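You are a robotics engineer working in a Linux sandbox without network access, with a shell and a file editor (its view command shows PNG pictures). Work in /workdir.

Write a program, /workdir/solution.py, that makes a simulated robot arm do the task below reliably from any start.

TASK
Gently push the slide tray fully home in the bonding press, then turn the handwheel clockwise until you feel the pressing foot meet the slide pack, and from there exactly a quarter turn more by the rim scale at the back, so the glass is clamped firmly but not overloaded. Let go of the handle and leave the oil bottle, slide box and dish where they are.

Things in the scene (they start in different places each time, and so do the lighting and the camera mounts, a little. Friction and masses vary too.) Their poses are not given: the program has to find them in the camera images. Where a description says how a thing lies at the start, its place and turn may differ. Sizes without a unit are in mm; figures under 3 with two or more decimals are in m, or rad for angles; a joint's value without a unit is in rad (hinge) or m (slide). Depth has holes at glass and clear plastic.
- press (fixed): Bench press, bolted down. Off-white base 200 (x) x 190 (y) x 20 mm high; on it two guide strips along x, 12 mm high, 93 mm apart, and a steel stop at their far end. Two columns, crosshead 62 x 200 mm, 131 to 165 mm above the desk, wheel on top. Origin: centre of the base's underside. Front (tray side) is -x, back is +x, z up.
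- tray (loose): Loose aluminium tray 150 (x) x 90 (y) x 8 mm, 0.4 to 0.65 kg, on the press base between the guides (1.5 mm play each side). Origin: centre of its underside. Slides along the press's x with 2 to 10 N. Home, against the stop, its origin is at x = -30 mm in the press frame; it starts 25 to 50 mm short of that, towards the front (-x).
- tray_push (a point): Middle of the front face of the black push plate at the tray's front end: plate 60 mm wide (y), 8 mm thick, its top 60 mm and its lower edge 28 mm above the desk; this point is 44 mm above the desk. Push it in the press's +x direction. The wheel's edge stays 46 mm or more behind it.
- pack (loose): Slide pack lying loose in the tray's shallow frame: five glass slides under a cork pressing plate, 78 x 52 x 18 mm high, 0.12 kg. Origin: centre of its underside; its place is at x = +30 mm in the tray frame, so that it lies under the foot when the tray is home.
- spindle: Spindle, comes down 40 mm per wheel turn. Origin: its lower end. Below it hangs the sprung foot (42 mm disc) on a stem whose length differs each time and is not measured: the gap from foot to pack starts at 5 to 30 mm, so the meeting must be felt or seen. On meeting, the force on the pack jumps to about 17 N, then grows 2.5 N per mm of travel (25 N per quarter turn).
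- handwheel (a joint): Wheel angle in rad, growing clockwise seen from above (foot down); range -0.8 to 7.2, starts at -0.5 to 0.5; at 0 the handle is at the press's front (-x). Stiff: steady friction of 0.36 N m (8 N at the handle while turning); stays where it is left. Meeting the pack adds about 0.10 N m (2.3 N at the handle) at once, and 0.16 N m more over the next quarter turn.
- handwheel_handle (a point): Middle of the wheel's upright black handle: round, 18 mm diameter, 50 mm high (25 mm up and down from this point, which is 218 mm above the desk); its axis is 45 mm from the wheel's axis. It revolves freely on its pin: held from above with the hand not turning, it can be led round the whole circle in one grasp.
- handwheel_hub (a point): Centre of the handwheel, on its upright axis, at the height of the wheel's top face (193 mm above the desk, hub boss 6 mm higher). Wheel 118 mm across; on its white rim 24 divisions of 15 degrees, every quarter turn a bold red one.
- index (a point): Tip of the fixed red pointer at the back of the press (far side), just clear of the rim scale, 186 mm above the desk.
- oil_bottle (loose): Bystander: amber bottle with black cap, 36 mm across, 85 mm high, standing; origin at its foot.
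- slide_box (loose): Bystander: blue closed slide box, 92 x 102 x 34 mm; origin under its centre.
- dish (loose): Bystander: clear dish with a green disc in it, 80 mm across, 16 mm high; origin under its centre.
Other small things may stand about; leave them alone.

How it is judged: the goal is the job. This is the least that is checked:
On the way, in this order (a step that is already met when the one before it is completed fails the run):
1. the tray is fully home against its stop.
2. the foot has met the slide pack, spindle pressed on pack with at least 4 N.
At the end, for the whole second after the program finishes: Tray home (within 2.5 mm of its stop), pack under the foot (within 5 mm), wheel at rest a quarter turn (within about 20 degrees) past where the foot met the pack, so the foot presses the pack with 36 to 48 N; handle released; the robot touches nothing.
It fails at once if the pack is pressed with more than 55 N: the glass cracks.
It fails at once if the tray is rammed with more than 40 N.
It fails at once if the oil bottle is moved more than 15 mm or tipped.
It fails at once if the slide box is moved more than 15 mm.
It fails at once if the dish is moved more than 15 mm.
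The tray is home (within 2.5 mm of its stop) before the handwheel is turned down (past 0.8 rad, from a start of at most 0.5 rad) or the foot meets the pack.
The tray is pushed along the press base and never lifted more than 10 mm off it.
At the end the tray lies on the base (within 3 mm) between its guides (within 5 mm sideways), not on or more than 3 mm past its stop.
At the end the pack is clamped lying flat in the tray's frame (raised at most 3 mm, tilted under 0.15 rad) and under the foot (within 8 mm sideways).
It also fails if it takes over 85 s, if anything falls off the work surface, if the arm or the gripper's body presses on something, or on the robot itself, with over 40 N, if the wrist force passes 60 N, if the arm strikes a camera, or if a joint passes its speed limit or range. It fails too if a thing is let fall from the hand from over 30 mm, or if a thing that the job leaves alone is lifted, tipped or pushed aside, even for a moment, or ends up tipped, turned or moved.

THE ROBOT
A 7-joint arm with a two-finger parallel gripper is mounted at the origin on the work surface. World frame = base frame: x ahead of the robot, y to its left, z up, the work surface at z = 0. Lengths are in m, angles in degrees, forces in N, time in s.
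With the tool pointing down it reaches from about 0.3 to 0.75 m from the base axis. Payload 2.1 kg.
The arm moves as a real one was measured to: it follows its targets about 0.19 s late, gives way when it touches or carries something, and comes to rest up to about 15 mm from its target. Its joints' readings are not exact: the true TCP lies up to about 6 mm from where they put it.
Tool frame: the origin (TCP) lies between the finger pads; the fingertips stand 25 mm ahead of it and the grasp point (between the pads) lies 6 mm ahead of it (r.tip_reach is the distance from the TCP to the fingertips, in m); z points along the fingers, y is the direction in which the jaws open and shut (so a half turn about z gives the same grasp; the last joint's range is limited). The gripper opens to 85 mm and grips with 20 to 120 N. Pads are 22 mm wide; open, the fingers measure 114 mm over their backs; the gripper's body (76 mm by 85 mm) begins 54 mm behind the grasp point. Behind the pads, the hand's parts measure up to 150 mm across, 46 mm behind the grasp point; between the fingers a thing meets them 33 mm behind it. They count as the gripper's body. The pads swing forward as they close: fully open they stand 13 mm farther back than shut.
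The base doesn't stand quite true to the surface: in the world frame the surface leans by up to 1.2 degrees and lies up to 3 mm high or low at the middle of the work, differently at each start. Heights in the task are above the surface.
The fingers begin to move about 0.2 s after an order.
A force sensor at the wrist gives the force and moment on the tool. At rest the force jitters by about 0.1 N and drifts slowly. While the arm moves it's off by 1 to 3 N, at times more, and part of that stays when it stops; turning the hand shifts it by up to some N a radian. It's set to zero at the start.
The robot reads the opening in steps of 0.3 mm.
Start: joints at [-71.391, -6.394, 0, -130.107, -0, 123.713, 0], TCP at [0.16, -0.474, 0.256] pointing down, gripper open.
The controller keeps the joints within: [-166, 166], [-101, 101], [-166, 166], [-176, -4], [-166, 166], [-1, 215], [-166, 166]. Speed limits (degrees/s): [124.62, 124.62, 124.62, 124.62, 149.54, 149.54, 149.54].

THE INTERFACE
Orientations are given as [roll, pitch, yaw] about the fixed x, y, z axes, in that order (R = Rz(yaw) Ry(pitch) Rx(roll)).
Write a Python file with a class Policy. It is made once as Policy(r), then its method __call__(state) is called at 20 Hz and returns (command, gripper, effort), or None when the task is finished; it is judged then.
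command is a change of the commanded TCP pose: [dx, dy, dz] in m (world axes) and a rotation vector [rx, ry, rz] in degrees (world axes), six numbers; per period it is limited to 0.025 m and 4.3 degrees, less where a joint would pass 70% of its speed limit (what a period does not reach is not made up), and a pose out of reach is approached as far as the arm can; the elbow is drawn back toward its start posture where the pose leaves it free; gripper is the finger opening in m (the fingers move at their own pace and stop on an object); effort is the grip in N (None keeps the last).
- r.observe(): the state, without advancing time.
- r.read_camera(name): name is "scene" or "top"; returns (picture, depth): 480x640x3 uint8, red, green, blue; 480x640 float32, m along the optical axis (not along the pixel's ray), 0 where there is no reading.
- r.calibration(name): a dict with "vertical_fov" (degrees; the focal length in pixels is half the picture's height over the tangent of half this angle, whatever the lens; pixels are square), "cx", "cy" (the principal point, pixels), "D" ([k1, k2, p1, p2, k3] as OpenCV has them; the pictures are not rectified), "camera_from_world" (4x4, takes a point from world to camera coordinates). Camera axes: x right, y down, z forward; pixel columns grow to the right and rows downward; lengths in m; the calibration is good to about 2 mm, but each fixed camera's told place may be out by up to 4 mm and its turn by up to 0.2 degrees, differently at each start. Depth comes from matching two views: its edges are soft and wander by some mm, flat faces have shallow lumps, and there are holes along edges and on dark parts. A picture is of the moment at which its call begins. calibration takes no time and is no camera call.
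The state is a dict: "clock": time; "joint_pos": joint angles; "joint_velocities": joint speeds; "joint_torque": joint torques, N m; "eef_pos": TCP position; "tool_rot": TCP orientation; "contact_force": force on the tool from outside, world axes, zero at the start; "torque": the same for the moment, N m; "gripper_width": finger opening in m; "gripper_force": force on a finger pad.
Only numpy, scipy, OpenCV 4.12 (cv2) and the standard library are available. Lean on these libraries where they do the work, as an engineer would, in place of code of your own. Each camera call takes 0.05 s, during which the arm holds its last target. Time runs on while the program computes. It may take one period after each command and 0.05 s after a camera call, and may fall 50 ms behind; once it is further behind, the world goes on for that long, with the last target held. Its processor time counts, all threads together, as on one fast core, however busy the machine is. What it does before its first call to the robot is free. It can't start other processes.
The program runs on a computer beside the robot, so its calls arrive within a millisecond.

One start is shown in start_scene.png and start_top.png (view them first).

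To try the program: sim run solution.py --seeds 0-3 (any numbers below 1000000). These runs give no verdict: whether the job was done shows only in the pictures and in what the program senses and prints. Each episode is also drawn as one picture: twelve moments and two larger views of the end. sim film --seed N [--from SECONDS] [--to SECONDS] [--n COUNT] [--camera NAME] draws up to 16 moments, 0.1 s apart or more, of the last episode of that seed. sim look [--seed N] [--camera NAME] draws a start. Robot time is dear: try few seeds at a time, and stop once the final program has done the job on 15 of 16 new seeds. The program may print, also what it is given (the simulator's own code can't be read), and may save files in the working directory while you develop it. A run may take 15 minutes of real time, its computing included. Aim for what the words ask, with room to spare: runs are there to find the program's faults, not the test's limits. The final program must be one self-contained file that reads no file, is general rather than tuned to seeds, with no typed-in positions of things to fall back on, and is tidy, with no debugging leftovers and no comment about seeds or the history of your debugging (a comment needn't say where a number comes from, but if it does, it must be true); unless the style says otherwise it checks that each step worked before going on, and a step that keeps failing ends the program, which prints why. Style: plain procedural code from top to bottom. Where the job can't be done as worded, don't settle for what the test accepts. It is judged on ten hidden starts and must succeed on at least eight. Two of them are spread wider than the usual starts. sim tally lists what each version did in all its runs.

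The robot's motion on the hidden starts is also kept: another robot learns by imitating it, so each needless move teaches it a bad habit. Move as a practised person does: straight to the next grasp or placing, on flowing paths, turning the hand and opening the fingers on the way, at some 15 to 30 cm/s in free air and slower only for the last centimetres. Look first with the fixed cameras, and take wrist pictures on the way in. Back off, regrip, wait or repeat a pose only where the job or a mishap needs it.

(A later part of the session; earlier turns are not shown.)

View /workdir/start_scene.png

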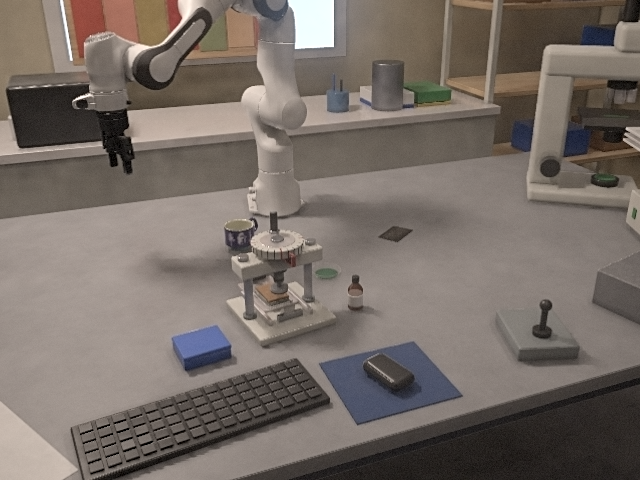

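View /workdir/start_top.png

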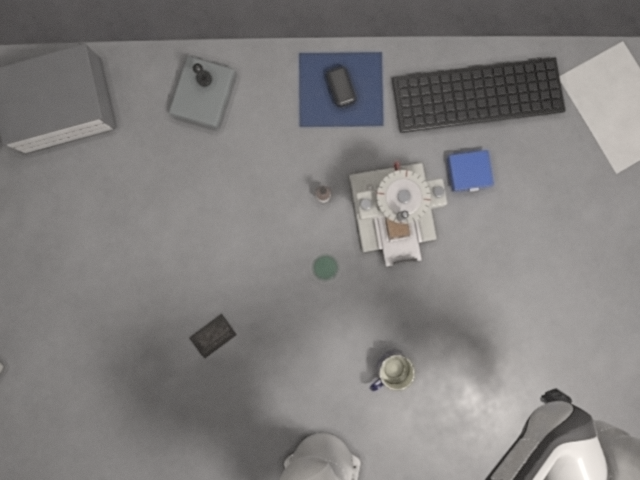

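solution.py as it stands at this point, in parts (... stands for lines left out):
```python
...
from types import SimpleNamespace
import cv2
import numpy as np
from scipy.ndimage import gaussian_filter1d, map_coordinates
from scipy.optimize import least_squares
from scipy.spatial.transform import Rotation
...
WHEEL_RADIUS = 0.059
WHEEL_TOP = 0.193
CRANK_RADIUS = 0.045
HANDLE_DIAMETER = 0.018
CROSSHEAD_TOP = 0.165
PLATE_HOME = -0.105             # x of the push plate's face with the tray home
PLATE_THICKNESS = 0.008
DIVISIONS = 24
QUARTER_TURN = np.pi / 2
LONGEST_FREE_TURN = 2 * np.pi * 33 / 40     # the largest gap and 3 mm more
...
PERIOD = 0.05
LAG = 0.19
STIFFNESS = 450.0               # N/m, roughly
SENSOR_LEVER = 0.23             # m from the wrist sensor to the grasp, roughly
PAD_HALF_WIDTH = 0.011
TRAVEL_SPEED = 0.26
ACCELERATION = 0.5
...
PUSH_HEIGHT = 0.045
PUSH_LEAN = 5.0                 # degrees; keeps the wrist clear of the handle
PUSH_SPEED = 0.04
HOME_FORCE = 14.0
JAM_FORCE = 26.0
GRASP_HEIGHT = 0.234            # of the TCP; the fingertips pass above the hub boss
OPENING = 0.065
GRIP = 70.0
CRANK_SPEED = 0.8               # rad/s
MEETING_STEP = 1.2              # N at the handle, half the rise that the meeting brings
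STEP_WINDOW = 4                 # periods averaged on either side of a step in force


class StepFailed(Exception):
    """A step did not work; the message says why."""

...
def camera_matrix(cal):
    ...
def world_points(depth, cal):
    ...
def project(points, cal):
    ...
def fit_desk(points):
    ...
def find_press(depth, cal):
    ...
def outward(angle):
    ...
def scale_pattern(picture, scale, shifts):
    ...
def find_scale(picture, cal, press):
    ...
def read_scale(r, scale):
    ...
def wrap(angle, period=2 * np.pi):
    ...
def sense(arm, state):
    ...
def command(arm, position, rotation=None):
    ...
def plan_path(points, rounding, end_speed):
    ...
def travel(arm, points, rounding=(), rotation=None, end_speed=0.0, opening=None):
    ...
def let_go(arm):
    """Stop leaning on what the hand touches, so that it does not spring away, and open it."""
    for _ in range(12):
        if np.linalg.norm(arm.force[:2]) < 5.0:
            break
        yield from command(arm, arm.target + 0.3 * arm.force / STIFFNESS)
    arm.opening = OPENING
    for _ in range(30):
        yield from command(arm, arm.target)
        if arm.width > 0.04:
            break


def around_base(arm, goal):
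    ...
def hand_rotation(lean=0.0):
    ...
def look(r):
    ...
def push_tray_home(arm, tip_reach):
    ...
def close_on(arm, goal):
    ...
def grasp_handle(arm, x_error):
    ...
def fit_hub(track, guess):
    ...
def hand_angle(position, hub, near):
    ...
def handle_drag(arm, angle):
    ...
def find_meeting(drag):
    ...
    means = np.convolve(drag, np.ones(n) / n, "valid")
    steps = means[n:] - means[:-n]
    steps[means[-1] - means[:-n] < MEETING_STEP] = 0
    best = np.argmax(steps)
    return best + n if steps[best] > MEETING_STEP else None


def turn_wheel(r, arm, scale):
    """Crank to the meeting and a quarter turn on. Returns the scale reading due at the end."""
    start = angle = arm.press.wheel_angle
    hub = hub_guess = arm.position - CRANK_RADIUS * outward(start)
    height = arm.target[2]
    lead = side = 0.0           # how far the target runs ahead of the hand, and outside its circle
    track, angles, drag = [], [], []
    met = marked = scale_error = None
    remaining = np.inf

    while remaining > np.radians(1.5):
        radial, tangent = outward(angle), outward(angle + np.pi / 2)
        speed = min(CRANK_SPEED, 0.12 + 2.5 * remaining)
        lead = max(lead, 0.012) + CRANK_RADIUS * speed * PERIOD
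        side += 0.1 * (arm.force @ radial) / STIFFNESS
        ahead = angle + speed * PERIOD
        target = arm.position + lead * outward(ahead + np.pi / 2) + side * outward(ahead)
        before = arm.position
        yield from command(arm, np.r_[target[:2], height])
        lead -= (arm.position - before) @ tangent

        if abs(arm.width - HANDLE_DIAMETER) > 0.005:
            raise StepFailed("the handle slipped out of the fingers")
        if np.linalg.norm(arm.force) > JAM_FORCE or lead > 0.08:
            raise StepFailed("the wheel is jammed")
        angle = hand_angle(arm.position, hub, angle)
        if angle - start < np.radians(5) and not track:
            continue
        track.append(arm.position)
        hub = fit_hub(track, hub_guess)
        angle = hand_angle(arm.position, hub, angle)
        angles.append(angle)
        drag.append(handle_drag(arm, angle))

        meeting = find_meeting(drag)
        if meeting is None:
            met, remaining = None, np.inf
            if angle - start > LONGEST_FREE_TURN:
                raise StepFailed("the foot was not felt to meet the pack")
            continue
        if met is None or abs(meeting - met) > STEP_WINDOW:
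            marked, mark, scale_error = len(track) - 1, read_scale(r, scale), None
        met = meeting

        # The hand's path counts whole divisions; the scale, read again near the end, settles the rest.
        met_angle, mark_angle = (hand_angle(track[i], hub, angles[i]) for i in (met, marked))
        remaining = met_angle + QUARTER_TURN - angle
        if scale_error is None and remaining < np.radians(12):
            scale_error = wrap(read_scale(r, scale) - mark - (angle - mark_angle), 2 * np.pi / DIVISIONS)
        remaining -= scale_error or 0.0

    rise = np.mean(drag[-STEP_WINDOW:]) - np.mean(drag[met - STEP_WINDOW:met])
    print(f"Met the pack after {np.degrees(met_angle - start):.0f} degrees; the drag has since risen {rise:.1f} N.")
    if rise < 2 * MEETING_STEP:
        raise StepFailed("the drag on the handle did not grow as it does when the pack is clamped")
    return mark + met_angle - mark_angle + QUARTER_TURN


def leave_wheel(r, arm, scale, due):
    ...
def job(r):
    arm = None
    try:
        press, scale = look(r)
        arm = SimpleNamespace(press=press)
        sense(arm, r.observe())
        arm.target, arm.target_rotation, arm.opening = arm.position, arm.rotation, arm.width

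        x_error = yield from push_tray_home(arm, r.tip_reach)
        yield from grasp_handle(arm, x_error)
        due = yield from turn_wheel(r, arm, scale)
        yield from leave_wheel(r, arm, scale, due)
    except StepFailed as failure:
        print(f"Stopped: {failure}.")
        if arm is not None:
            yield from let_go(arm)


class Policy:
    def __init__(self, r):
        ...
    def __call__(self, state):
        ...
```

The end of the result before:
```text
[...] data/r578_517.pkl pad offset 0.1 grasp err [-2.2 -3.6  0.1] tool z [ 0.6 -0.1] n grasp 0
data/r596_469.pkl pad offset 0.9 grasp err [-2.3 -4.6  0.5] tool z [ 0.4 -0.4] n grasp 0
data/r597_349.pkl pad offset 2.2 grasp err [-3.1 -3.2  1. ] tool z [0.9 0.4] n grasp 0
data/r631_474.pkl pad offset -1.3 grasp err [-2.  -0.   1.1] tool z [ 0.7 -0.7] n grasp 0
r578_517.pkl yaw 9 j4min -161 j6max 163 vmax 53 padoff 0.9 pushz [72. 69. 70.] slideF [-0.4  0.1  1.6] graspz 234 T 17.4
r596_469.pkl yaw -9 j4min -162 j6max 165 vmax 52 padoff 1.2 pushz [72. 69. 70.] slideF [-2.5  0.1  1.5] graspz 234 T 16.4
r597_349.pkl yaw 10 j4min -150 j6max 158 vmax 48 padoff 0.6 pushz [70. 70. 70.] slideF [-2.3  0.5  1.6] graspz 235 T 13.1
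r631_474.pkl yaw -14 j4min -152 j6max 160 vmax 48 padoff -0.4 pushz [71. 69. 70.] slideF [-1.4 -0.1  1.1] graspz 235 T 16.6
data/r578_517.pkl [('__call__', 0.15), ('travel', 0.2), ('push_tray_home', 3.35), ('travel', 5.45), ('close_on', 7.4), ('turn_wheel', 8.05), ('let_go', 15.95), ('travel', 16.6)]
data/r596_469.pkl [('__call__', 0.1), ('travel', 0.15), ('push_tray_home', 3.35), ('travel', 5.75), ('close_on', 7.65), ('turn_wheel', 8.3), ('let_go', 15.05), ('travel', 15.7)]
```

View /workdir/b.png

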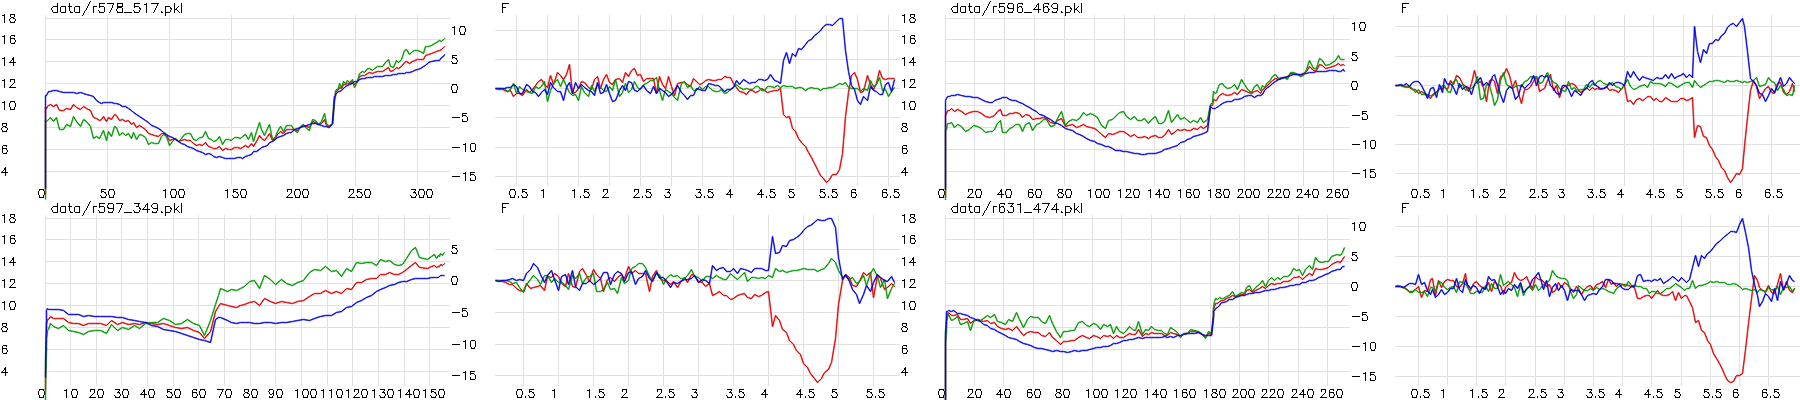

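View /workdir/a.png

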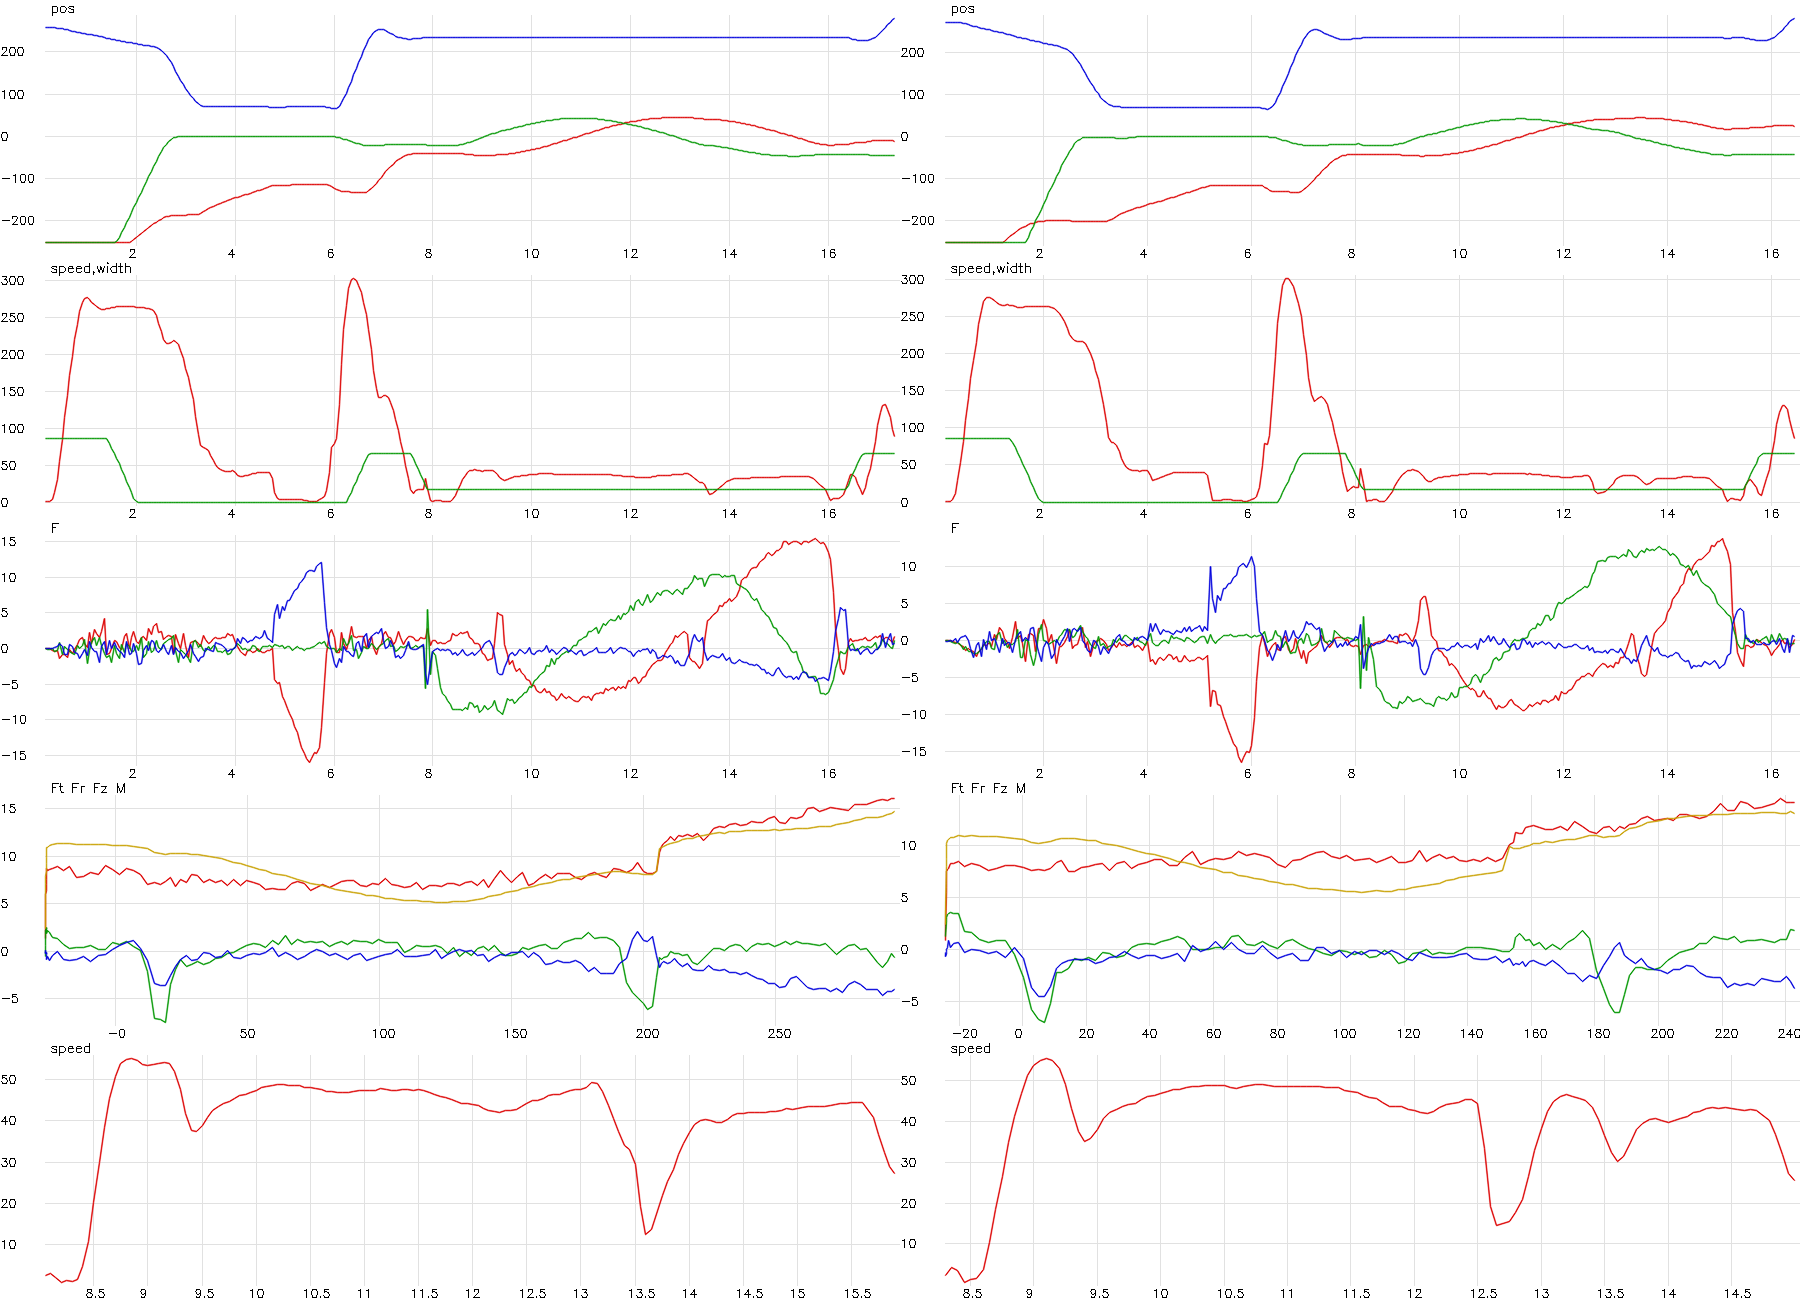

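```bash
cd /workdir; python3 - <<'E'
s=open('solution.py').read()
a="arm.target + 0.3 * arm.force / STIFFNESS"
assert a in s
s=s.replace(a,"arm.target + 0.25 * arm.force * [1, 1, 0] / STIFFNESS")
open('solution.py','w').write(s)
import pickle,glob
from solution import *
for f in glob.glob('data/r*')+glob.glob('old/r*'):
    L,m=pickle.load(open(f,'rb')); R=m['axes']
    A=lambda k:np.array([l[k] for l in L]); k=A('tag')=='turn_wheel';F=A('F')[k];M=A('torque')[k]@R;p=A('p')[k]
    h=fit_hub(p,fit_hub(p,np.zeros(3)));d=p-h;th=np.unwrap(np.arctan2(d[:,1],-d[:,0]))
    g=(-(F*outward(th+np.pi/2)).sum(1)+(M*outward(th)).sum(1)/.23)[th-th[0]>.087]/2
    mm=np.convolve(g,np.ones(4)/4,'valid');st=mm[4:]-mm[:-4];b=st.argmax()
    print(f,'true %.2f  largest before %.2f  after %.2f  lowest rise after %.2f'%(st[b],st[:b-4].max(),st[b+5:].max(),(mm[b+4:]-mm[b]).min()))
E
sed -n '160,420p' solution.py
```

View /workdir/pics/film_22_9.png

```text
data/r597_349.pkl true 2.40  largest before 0.08  after 0.88  lowest rise after 2.40
data/r578_517.pkl true 2.84  largest before 0.61  after 0.69  lowest rise after 2.84
data/r596_469.pkl true 2.24  largest before 0.44  after 0.82  lowest rise after 2.24
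data/r631_474.pkl true 2.39  largest before 0.38  after 0.65  lowest rise after 2.39
old/r566_720.pkl true 2.64  largest before 0.16  after 0.70  lowest rise after 2.64
old/r588_527.pkl true 1.84  largest before -0.06  after 0.65  lowest rise after 1.84
old/r631_433.pkl true 2.15  largest before 0.43  after 0.89  lowest rise after 2.15
old/r647_501.pkl true 2.18  largest before -0.10  after 0.90  lowest rise after 2.18
old/r609_434.pkl true 2.82  largest before 0.25  after 0.90  lowest rise after 2.82
old/r566_448.pkl true 2.75  largest before 0.48  after 0.83  lowest rise after 2.75
    weights = np.hanning(len(angles)) ** 0.5 * gaussian_filter1d(1.0 - hidden, 2)
    scale = SimpleNamespace(angles=angles, pixels=pixels, weights=weights)

    # The two cameras disagree by some pixels: settle where the divisions are sharpest.
    shifts = np.mgrid[-5:6, -8:9].reshape(2, -1).T.astype(float)
    contrast = np.abs(scale_pattern(picture, scale, shifts))
    scale.pixels = pixels + shifts[np.argmax(contrast)]
    return scale if contrast.max() > 0.02 else None


def read_scale(r, scale):
    """The wheel's angle by the rim scale, up to a constant and whole divisions."""
    pattern = scale_pattern(r.read_camera("scene")[0], scale, np.zeros((1, 2)))[0]
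    return np.angle(pattern) / DIVISIONS


def wrap(angle, period=2 * np.pi):
    return (angle + period / 2) % period - period / 2


# ---------------------------------------------------------------- moving (in the press frame)

def sense(arm, state):
    press = arm.press
    arm.position = (np.asarray(state["eef_pos"]) - press.origin) @ press.axes
    arm.rotation = Rotation.from_matrix(press.axes.T) * Rotation.from_euler("xyz", state["tool_rot"], degrees=True)
    arm.force = np.asarray(state["contact_force"]) @ press.axes
    arm.moment = np.asarray(state["torque"]) @ press.axes
    arm.width = state["gripper_width"]


def command(arm, position, rotation=None):
    """Spend one period with this pose as the target."""
    shift = position - arm.target
    shift *= min(1.0, 0.02 / max(np.linalg.norm(shift), 1e-9))
    turn = np.zeros(3) if rotation is None else (rotation * arm.target_rotation.inv()).as_rotvec()
    turn *= min(1.0, 0.07 / max(np.linalg.norm(turn), 1e-9))
    arm.target = arm.target + shift
    arm.target_rotation = Rotation.from_rotvec(turn) * arm.target_rotation
    state = yield np.r_[arm.press.axes @ shift, np.degrees(arm.press.axes @ turn)], arm.opening, GRIP
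    sense(arm, state)


def plan_path(points, rounding, end_speed):
    """One position per period along a polyline whose corners are rounded over the given lengths."""
    points = np.array(points)
    u = np.linspace(0, 1, 30)[:, None]
    curve = [points[:1]]
    for before, corner, after, length in zip(points, points[1:], points[2:], rounding):
        entry, leave = (corner + (p - corner) * min(0.49, length / np.linalg.norm(p - corner)) for p in (before, after))
        curve.append((1 - u) ** 2 * entry + 2 * u * (1 - u) * corner + u ** 2 * leave)
    curve = np.vstack(curve + [points[-1:]])
    along = np.r_[0, np.cumsum(np.linalg.norm(np.diff(curve, axis=0), axis=1))]
    path, done = [], 0.0
    while done < along[-1]:
        speed = min(TRAVEL_SPEED, ACCELERATION * PERIOD * (len(path) + 1),
                    np.sqrt(end_speed ** 2 + ACCELERATION * (along[-1] - done)))
        done += speed * PERIOD
        path.append([np.interp(done, along, axis) for axis in curve.T])
    return np.array(path)


def travel(arm, points, rounding=(), rotation=None, end_speed=0.0, opening=None):
    """Flow through the points, turning the hand and setting the fingers on the way."""
    path = plan_path([arm.target, *points], rounding, end_speed)
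    start = arm.target_rotation
    turn = np.zeros(3) if rotation is None else (rotation * start.inv()).as_rotvec()
    for i, point in enumerate(path):
        if opening is not None and i >= len(path) // 3:
            arm.opening = opening
        u = min(1.0, (i + 1) / (0.8 * len(path)))
        yield from command(arm, point, Rotation.from_rotvec(turn * u * u * (3 - 2 * u)) * start)
        if np.linalg.norm(arm.force) > JAM_FORCE:
            raise StepFailed("the hand ran into something on its way")


def let_go(arm):
    """Stop leaning on what the hand touches, so that it does not spring away, and open it."""
    for _ in range(12):
        if np.linalg.norm(arm.force[:2]) < 5.0:
            break
        yield from command(arm, arm.target + 0.25 * arm.force * [1, 1, 0] / STIFFNESS)
    arm.opening = OPENING
    for _ in range(30):
        yield from command(arm, arm.target)
        if arm.width > 0.04:
            break


def around_base(arm, goal):
    """The point halfway to the goal, moved out from the robot's base so that the arm need not fold up."""
    base = (-arm.press.origin @ arm.press.axes)[:2]
    halfway = (arm.position + goal) / 2
    reach = (np.linalg.norm(arm.position[:2] - base) + np.linalg.norm(goal[:2] - base)) / 2
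    direction = (halfway[:2] - base) / np.linalg.norm(halfway[:2] - base)
    return np.r_[base + reach * direction, halfway[2]]


def hand_rotation(lean=0.0):
    """Fingers down and leaning toward the back, jaws along the press's y."""
    return Rotation.from_euler("xy", [180.0, -lean], degrees=True)


# ---------------------------------------------------------------- the steps

def look(r):
    top_cal, scene_cal = r.calibration("top"), r.calibration("scene")
    for _ in range(4):
        press = find_press(r.read_camera("top")[1], top_cal)
        scale = press and find_scale(r.read_camera("scene")[0], scene_cal, press)
        if scale:
            return press, scale
    raise StepFailed("the rim scale cannot be made out" if press else "the press cannot be found")


def push_tray_home(arm, tip_reach):
    """Push with the shut fingers' leading edge. Returns the x error of the arm against the camera."""
    edge = np.array([PAD_HALF_WIDTH, 0, tip_reach])
    rotation = hand_rotation(PUSH_LEAN)
    at_plate = np.array([arm.press.plate_x, 0, PUSH_HEIGHT]) - rotation.apply(edge)
    above = at_plate + [-0.04, 0, 0.14]
    route = [around_base(arm, above), above, at_plate + [-0.035, 0, 0], at_plate + [-0.015, 0, 0]]
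    yield from travel(arm, route, (0.2, 0.09, 0.02), rotation, PUSH_SPEED, opening=0.0)

    for _ in range(2):
        track = []
        while True:
            correction = 0.08 * (at_plate - arm.position)
            yield from command(arm, arm.target + [PUSH_SPEED * PERIOD, correction[1], correction[2]])
            track.append((arm.position + arm.rotation.apply(edge))[0])
            past_home = track[-1] - PLATE_HOME
            stalled = len(track) > 6 and track[-1] - track[-6] < 0.001
            if stalled and -arm.force[0] > HOME_FORCE and abs(past_home) < 0.015:
                return past_home
            if np.linalg.norm(arm.force) > JAM_FORCE or past_home > 0.02 or len(track) > 120:
                break
        yield from travel(arm, [arm.position + [-0.02, 0, 0]])
    raise StepFailed(f"the tray's stop was not felt; the push ended {1000 * past_home:+.0f} mm from home")


def close_on(arm, goal):
    """Home in on the goal while the fingers shut, then give way so that they centre on the handle."""
    widths, before = [], None
    while len(widths) < 8 or (widths[-3] - widths[-1] > 0.0005 and len(widths) < 40):
        velocity = 0.0 if before is None else (arm.position - before) / PERIOD
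        miss = goal - (arm.position + LAG * velocity)
        if arm.width < 0.03:
            shift = 0.2 * arm.force * [0, 1, 0] / STIFFNESS
        else:
            shift = 0.2 * miss * (before is not None)
        before = arm.position
        arm.opening = 0.0
        yield from command(arm, arm.target + shift)
        widths.append(arm.width)


def grasp_handle(arm, x_error):
    handle = CRANK_RADIUS * outward(arm.press.wheel_angle) + [x_error, 0, GRASP_HEIGHT]
    clear_of_plate = np.r_[arm.position[0] - 0.025, arm.target[1:]]
    route = [clear_of_plate, np.r_[clear_of_plate[0], handle[1], GRASP_HEIGHT + 0.025]]

    for x_shift in (0.0, 0.008, -0.008):
        goal = handle + [x_shift, 0, 0]
        yield from travel(arm, route + [goal], (0.02, 0.06), hand_rotation(), opening=OPENING)
        yield from close_on(arm, goal)
        if abs(arm.width - HANDLE_DIAMETER) < 0.004:
            return
        yield from let_go(arm)
        route = [handle + [0, 0, 0.02]]
    raise StepFailed("the handle could not be grasped")


def fit_hub(track, guess):
    """The centre of the circle that the hand has been led along."""
    track = np.array(track)[:, :2]
    hub = guess[:2].copy()
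    for _ in range(2):
        distance = np.linalg.norm(track - hub, axis=1)
        normals = (track - hub) / distance[:, None]
        hub += np.linalg.solve(normals.T @ normals + 0.3 * np.eye(2),
                               normals.T @ (distance - CRANK_RADIUS) + 0.3 * (guess[:2] - hub))
    return np.r_[hub, guess[2]]


def hand_angle(position, hub, near):
    return near + wrap(np.arctan2(position[1] - hub[1], hub[0] - position[0]) - near)


def handle_drag(arm, angle):
    """The handle's resistance in N: the mean of what the wrist's force and its moment say."""
    return (-arm.force @ outward(angle + np.pi / 2) + arm.moment @ outward(angle) / SENSOR_LEVER) / 2


def find_meeting(drag):
    """The sample at which the drag on the handle stepped up and stayed up, or None."""
    n = STEP_WINDOW
    if len(drag) < 3 * n:
        return None
    drag = np.array(drag)
    means = np.convolve(drag, np.ones(n) / n, "valid")
    steps = means[n:] - means[:-n]
    steps[means[-1] - means[:-n] < MEETING_STEP] = 0
    best = np.argmax(steps)
    return best + n if steps[best] > MEETING_STEP else None


def turn_wheel(r, arm, scale):
    """Crank to the meeting and a quarter turn on. Returns the scale reading due at the end."""
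    start = angle = arm.press.wheel_angle
    hub = hub_guess = arm.position - CRANK_RADIUS * outward(start)
    height = arm.target[2]
    lead = side = 0.0           # how far the target runs ahead of the hand, and outside its circle
    track, angles, drag = [], [], []
    met = marked = scale_error = None
    remaining = np.inf

    while remaining > np.radians(1.5):
        radial, tangent = outward(angle), outward(angle + np.pi / 2)
        speed = min(CRANK_SPEED, 0.12 + 2.5 * remaining)
        lead = max(lead, 0.012) + CRANK_RADIUS * speed * PERIOD
        side += 0.1 * (arm.force @ radial) / STIFFNESS
        ahead = angle + speed * PERIOD
        target = arm.position + lead * outward(ahead + np.pi / 2) + side * outward(ahead)
        before = arm.position
        yield from command(arm, np.r_[target[:2], height])
        lead -= (arm.position - before) @ tangent

        if abs(arm.width - HANDLE_DIAMETER) > 0.005:
            raise StepFailed("the handle slipped out of the fingers")
        if np.linalg.norm(arm.force) > JAM_FORCE or lead > 0.08:
            raise StepFailed("the wheel is jammed")
        angle = hand_angle(arm.position, hub, angle)
        if angle - start < np.radians(5) and not track:
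            continue
        track.append(arm.position)
        hub = fit_hub(track, hub_guess)
        angle = hand_angle(arm.position, hub, angle)
        angles.append(angle)
        drag.append(handle_drag(arm, angle))

        meeting = find_meeting(drag)
        if meeting is None:
            met, remaining = None, np.inf
            if angle - start > LONGEST_FREE_TURN:
                raise StepFailed("the foot was not felt to meet the pack")
            continue
        if met is None or abs(meeting - met) > STEP_WINDOW:
            marked, mark, scale_error = len(track) - 1, read_scale(r, scale), None
        met = meeting

        # The hand's path counts whole divisions; the scale, read again near the end, settles the rest.
        met_angle, mark_angle = (hand_angle(track[i], hub, angles[i]) for i in (met, marked))
        remaining = met_angle + QUARTER_TURN - angle
        if scale_error is None and remaining < np.radians(12):
            scale_error = wrap(read_scale(r, scale) - mark - (angle - mark_angle), 2 * np.pi / DIVISIONS)
        remaining -= scale_error or 0.0

    rise = np.mean(drag[-STEP_WINDOW:]) - np.mean(drag[met - STEP_WINDOW:met])
    print(f"Met the pack after {np.degrees(met_angle - start):.0f} degrees; the drag has since risen {rise:.1f} N.")
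    if rise < 2 * MEETING_STEP:
        raise StepFailed("the drag on the handle did not grow as it does when the pack is clamped")
```

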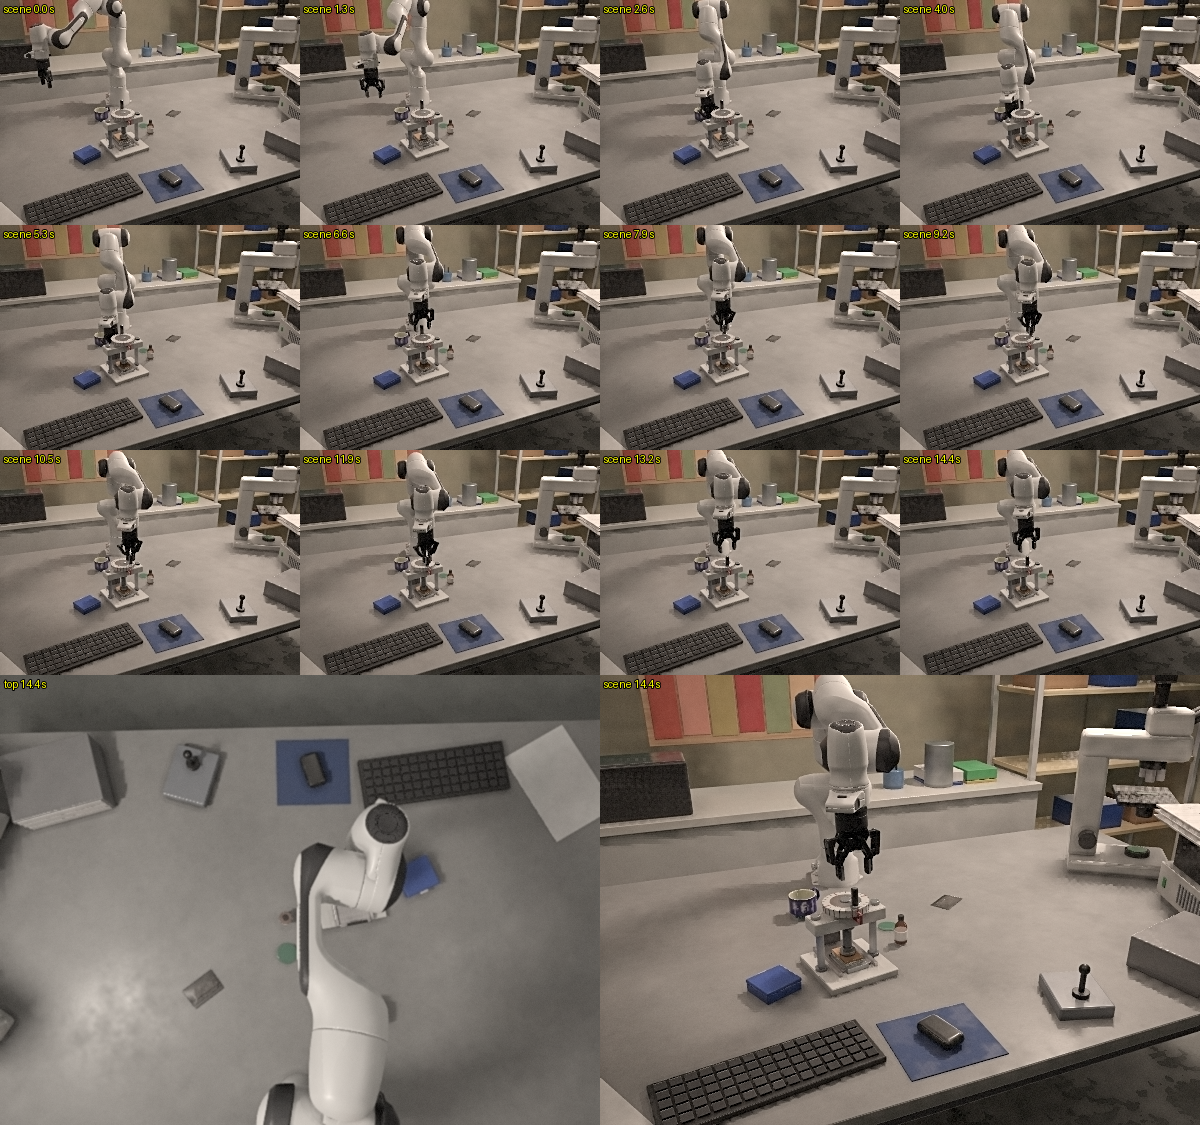

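```bash
cd /workdir; python3 - <<'E'
s=open('solution.py').read()
def R(a,b):
    global s
    assert s.count(a)==1,a
    s=s.replace(a,b)
R("""    for i, point in enumerate(path):
""","""    force_limit = max(JAM_FORCE, np.linalg.norm(arm.force) + 5.0)
    for i, point in enumerate(path):
""")
R("""        if np.linalg.norm(arm.force) > JAM_FORCE:
            raise StepFailed("the hand ran""","""        if np.linalg.norm(arm.force) > force_limit:
            raise StepFailed("the hand ran""")
R("""    state = yield np.r_[arm.press.axes @ shift, np.degrees(arm.press.axes @ turn)], arm.opening, GRIP
    sense(arm, state)
""","""    before = arm.position
    state = yield np.r_[arm.press.axes @ shift, np.degrees(arm.press.axes @ turn)], arm.opening, GRIP
    sense(arm, state)
    arm.moved = arm.position - before
""")
a=s.index("    widths, before = [], None"); b=s.index("        yield from command(arm, arm.target + shift)")
s=s[:a]+"""    arm.opening = 0.0
    widths = []
    while len(widths) < 8 or (widths[-3] - widths[-1] > 0.0005 and len(widths) < 40):
        if arm.width > 0.03:
            shift = 0.2 * (goal - arm.position - arm.moved * LAG / PERIOD)
        else:
            shift = 0.2 * arm.force * [0, 1, 0] / STIFFNESS
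"""+s[b:]
R("""        before = arm.position
        yield from command(arm, np.r_[target[:2], height])
        lead -= (arm.position - before) @ tangent""","""        yield from command(arm, np.r_[target[:2], height])
        lead -= arm.moved @ tangent""")
R("lead = max(lead, 0.012) +","lead = max(lead, LEAST_LEAD) +")
R("MEETING_STEP = 1.2 ","LEAST_LEAD = 0.012              # of the target over the hand; takes up most of the wheel's friction\nMEETING_STEP = 1.2 ")
R("""    above = at_plate + [-0.04, 0, 0.14]
    route = [around_base(arm, above), above, at_plate + [-0.035, 0, 0], at_plate + [-0.015, 0, 0]]""","""    above = at_plate + [-0.03, 0, 0.14]
    route = [around_base(arm, above), above, at_plate + [-0.028, 0, 0], at_plate + [-0.015, 0, 0]]""")
open('solution.py','w').write(s)
import pickle,glob
from solution import *
for f in sorted(glob.glob('data/g*'))[:4]:
    d=pickle.load(open(f,'rb'));P=world_points(d['top'][1],d['top_cal']).reshape(-1,3)
    m=P[(P[:,0]>.18)&(P[:,0]<.38)&(abs(P[:,1]+.17)<.12)&(P[:,2]>.03)&(P[:,2]<.2)];print(m.min(0).round(3),m.max(0).round(3))
E
sim run solution.py --seeds 100-107
```

```text
[ 0.18  -0.229  0.03 ] [ 0.275 -0.116  0.07 ]
[ 0.182 -0.217  0.03 ] [ 0.271 -0.112  0.074]
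[ 0.183 -0.232  0.03 ] [ 0.273 -0.122  0.065]
[ 0.18  -0.231  0.03 ] [ 0.27  -0.117  0.077]
seed 100: ran (15.7 s)
  peaks (forces smoothed over 0.04 s; joint_speed as a share of its limit): {'wrist_N': 18.06, 'joint_speed': 0.32}
  printed:
    Met the pack after 87 degrees; the drag has since risen 6.6 N.
    Done: 91.1 degrees past the meeting by the rim scale.
seed 101: ran (15.6 s)
  peaks (forces smoothed over 0.04 s; joint_speed as a share of its limit): {'wrist_N': 17.95, 'joint_speed': 0.32}
  printed:
    Met the pack after 85 degrees; the drag has since risen 5.9 N.
    Done: 91.5 degrees past the meeting by the rim scale.
seed 102: ran (16.8 s)
  peaks (forces smoothed over 0.04 s; joint_speed as a share of its limit): {'wrist_N': 17.92, 'joint_speed': 0.32}
  printed:
    Met the pack after 135 degrees; the drag has since risen 5.7 N.
    Done: 91.2 degrees past the meeting by the rim scale.
seed 103: ran (16.6 s)
  peaks (forces smoothed over 0.04 s; joint_speed as a share of its limit): {'wrist_N': 17.71, 'joint_speed': 0.35}
  printed:
    Met the pack after 185 degrees; the drag has since risen 7.9 N.
    Done: 89.3 degrees past the meeting by the rim scale.
seed 104: ran (17.0 s)
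  peaks (forces smoothed over 0.04 s; joint_speed as a share of its limit): {'wrist_N': 18.24, 'joint_speed': 0.33}
  printed:
    Met the pack after 132 degrees; the drag has since risen 5.6 N.
    Done: 91.6 degrees past the meeting by the rim scale.
seed 105: ran (18.8 s)
  peaks (forces smoothed over 0.04 s; joint_speed as a share of its limit): {'wrist_N': 17.3, 'joint_speed': 0.31}
  printed:
    Met the pack after 207 degrees; the drag has since risen 6.9 N.
    Done: 91.0 degrees past the meeting by the rim scale.
seed 106: ran (19.25 s)
  peaks (forces smoothed over 0.04 s; joint_speed as a share of its limit): {'wrist_N': 18.17, 'joint_speed': 0.34}
  printed:
    Met the pack after 258 degrees; the drag has since risen 7.3 N.
    Done: 89.1 degrees past the meeting by the rim scale.
seed 107: ran (15.55 s)
  peaks (forces smoothed over 0.04 s; joint_speed as a share of its limit): {'wrist_N': 19.34, 'joint_speed': 0.34}
  printed:
    Met the pack after 78 degrees; the drag has since risen 7.1 N.
    Done: 91.1 degrees past the meeting by the rim scale.
seed 100 drawn, picture: /workdir/pics/film_30_100.png
seed 101 drawn, picture: /workdir/pics/film_30_101.png
seed 102 drawn, picture: /workdir/pics/film_30_102.png
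seed 103 drawn, picture: /workdir/pics/film_30_103.png
seed 104 drawn, picture: /workdir/pics/film_30_104.png
seed 105 drawn, picture: /workdir/pics/film_30_105.png
seed 106 drawn, picture: /workdir/pics/film_30_106.png
seed 107 drawn, picture: /workdir/pics/film_30_107.png
8 run
```

```bash
cd /workdir; sim run solution.py --seeds 108-115 | grep -v drawn; sim tally; python3 - <<'E'
import cv2,glob,numpy as np
o=[]
for s in range(100,116):
    im=cv2.imread(glob.glob(f'pics/film_*_{s}.png')[0])[675+120:675+380,600+150:600+420]
    im=cv2.resize(im,None,fx=1.7,fy=1.7,interpolation=cv2.INTER_CUBIC); cv2.putText(im,str(s),(5,20),0,.7,(0,255,255),2);o.append(im)
cv2.imwrite('a.png',np.vstack([np.hstack(o[i:i+4]) for i in range(0,16,4)]))
E
```

View /workdir/a.png

```text
seed 108: ran (16.9 s)
  peaks (forces smoothed over 0.04 s; joint_speed as a share of its limit): {'wrist_N': 18.38, 'joint_speed': 0.33}
  printed:
    Met the pack after 123 degrees; the drag has since risen 6.6 N.
    Done: 90.4 degrees past the meeting by the rim scale.
seed 109: ran (18.75 s)
  peaks (forces smoothed over 0.04 s; joint_speed as a share of its limit): {'wrist_N': 19.24, 'joint_speed': 0.35}
  printed:
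    Met the pack after 202 degrees; the drag has since risen 7.2 N.
    Done: 89.9 degrees past the meeting by the rim scale.
seed 110: ran (16.9 s)
  peaks (forces smoothed over 0.04 s; joint_speed as a share of its limit): {'wrist_N': 18.76, 'joint_speed': 0.34}
  printed:
    Met the pack after 140 degrees; the drag has since risen 7.5 N.
    Done: 90.9 degrees past the meeting by the rim scale.
seed 111: ran (14.7 s)
  peaks (forces smoothed over 0.04 s; joint_speed as a share of its limit): {'wrist_N': 17.94, 'joint_speed': 0.35}
  printed:
    Met the pack after 64 degrees; the drag has since risen 5.9 N.
    Done: 89.4 degrees past the meeting by the rim scale.
seed 112: ran (20.3 s)
  peaks (forces smoothed over 0.04 s; joint_speed as a share of its limit): {'wrist_N': 17.48, 'joint_speed': 0.32}
  printed:
    Met the pack after 253 degrees; the drag has since risen 7.9 N.
    Done: 91.0 degrees past the meeting by the rim scale.
seed 113: ran (19.1 s)
  peaks (forces smoothed over 0.04 s; joint_speed as a share of its limit): {'wrist_N': 18.35, 'joint_speed': 0.32}
  printed:
    Met the pack after 242 degrees; the drag has since risen 6.4 N.
    Done: 90.7 degrees past the meeting by the rim scale.
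seed 114: ran (18.05 s)
  peaks (forces smoothed over 0.04 s; joint_speed as a share of its limit): {'wrist_N': 17.74, 'joint_speed': 0.37}
  printed:
    Met the pack after 206 degrees; the drag has since risen 5.6 N.
    Done: 92.6 degrees past the meeting by the rim scale.
seed 115: ran (18.55 s)
  peaks (forces smoothed over 0.04 s; joint_speed as a share of its limit): {'wrist_N': 18.89, 'joint_speed': 0.32}
  printed:
    Met the pack after 214 degrees; the drag has since risen 5.9 N.
    Done: 90.6 degrees past the meeting by the rim scale.
8 run
version 1, grab.py: 8 runs, on seeds 0-7; peak wrist force 0 N, highest fall 0 mm, largest shift of a thing to be left alone 0 mm
version 2, e1.py: 2 runs, on seeds 0-1; peak wrist force 27 N, highest fall 0 mm, largest shift of a thing to be left alone 0 mm
version 3, dev.py: 2 runs, on seeds 1-2; peak wrist force 21 N, highest fall 0 mm, largest shift of a thing to be left alone 0 mm
version 4, dev.py: 6 runs, on seeds 1-6; peak wrist force 18 N, highest fall 0 mm, largest shift of a thing to be left alone 0 mm
version 5, dev.py: 4 runs, on seeds 7-10; peak wrist force 20 N, highest fall 0 mm, largest shift of a thing to be left alone 0 mm
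version 6, solution.py as it stands: 16 runs, on seeds 100-115; peak wrist force 19 N, highest fall 0 mm, largest shift of a thing to be left alone 0 mm
```

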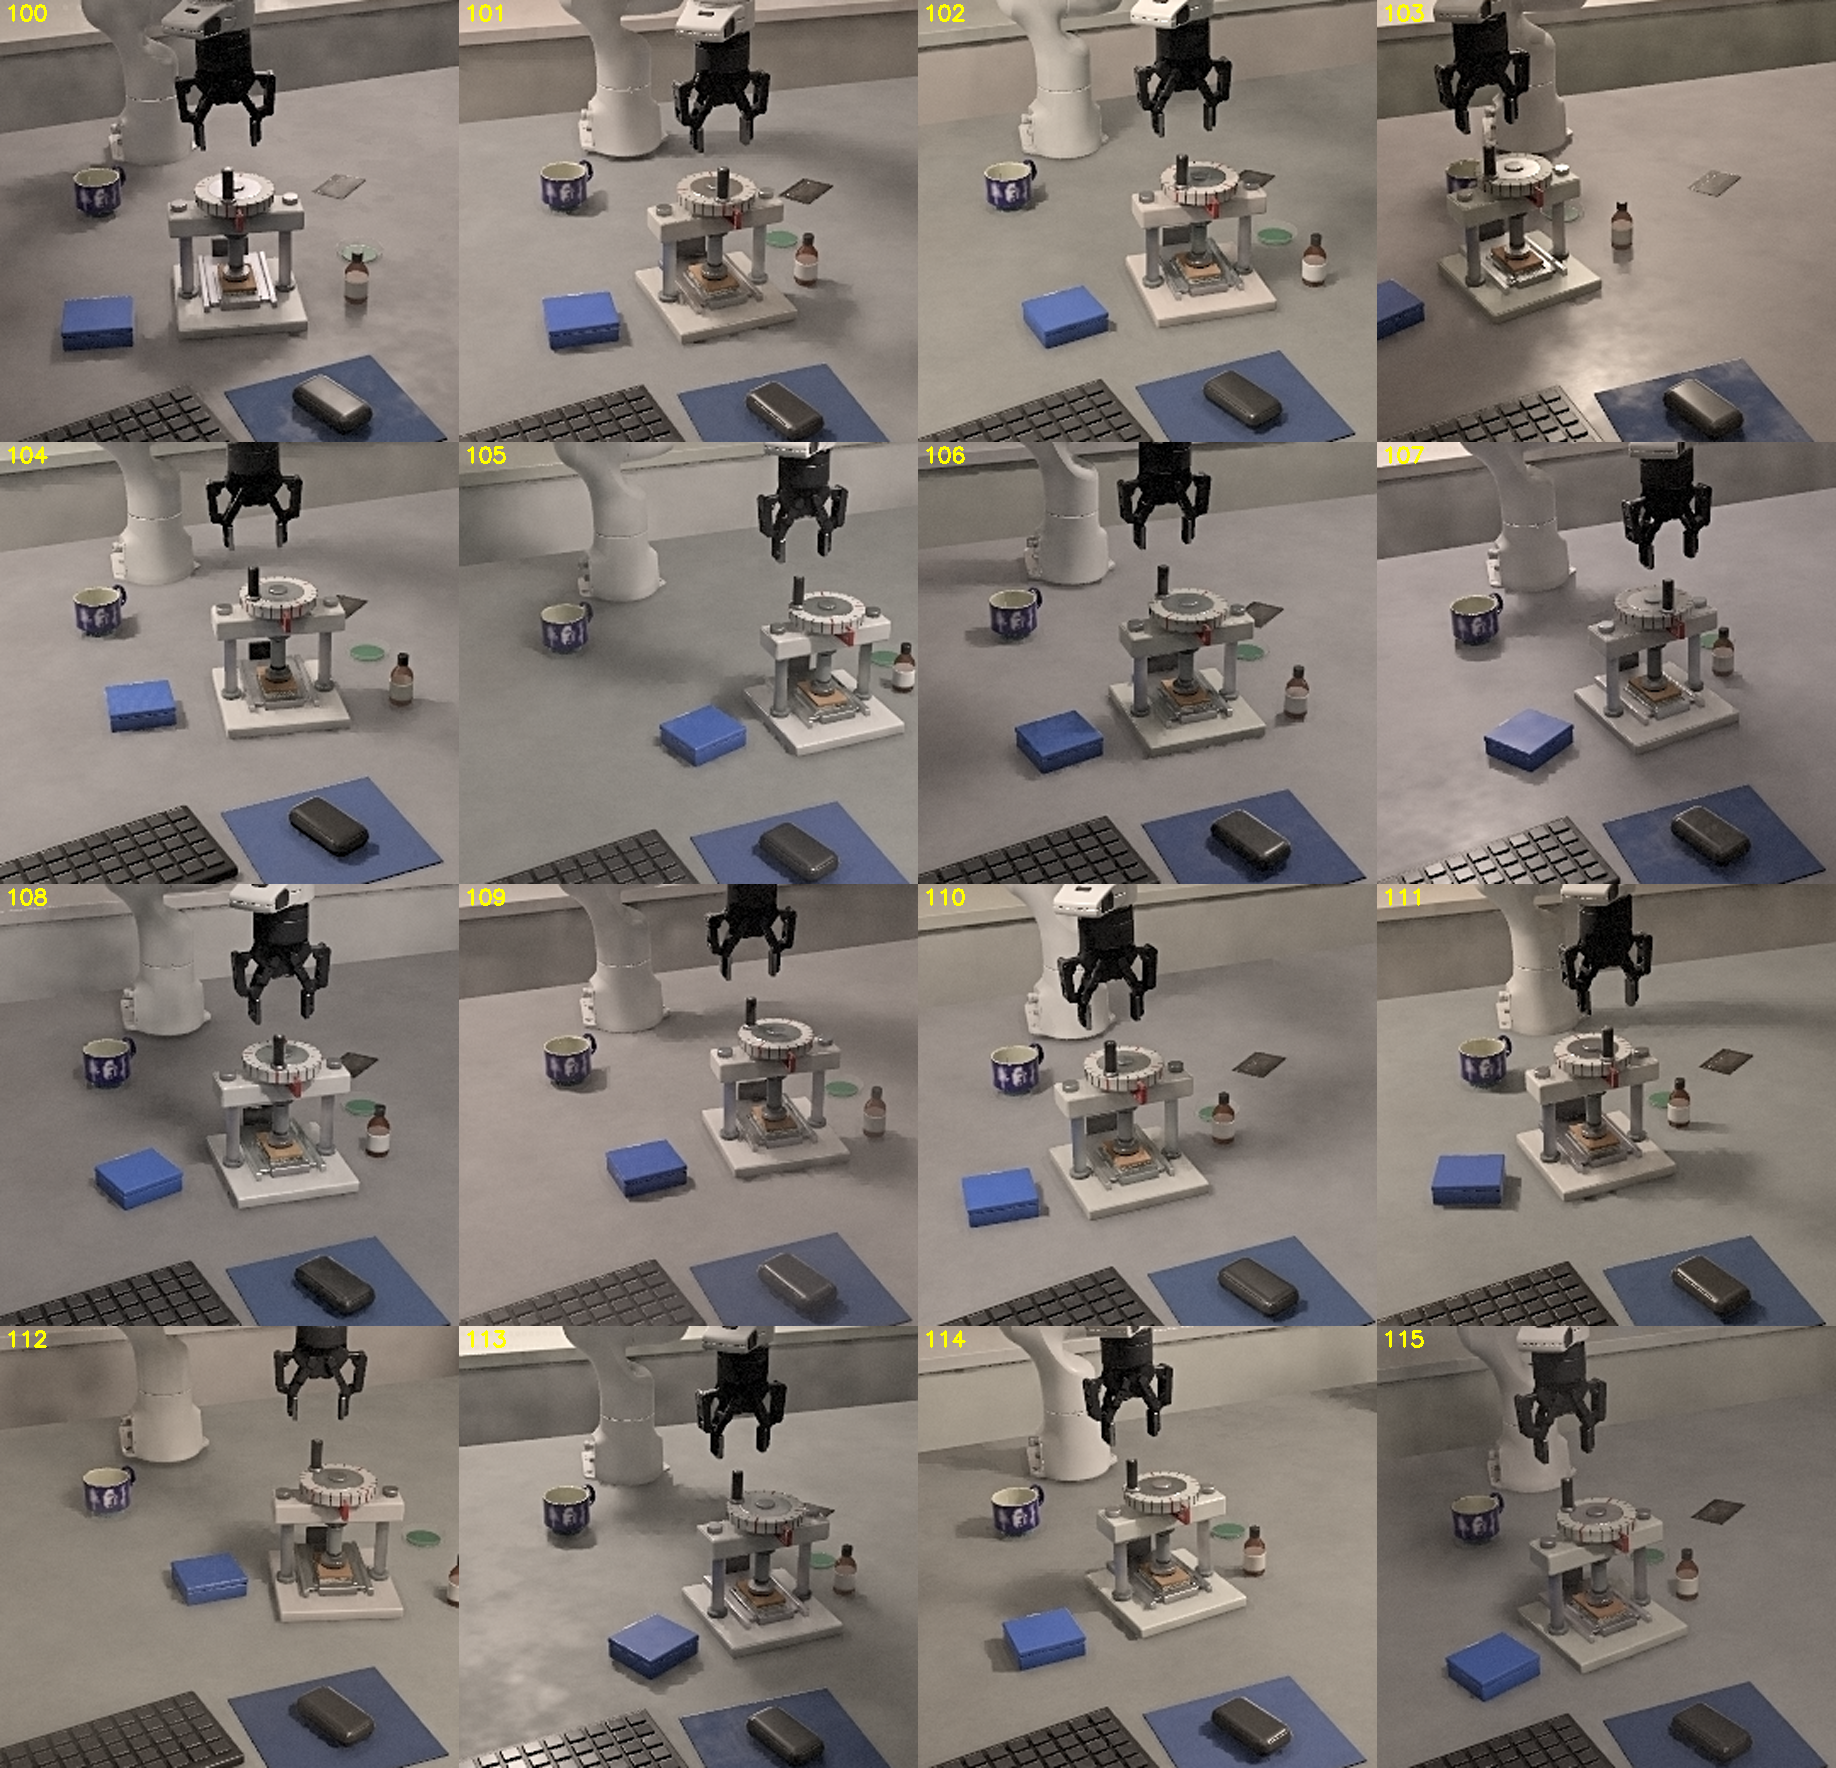

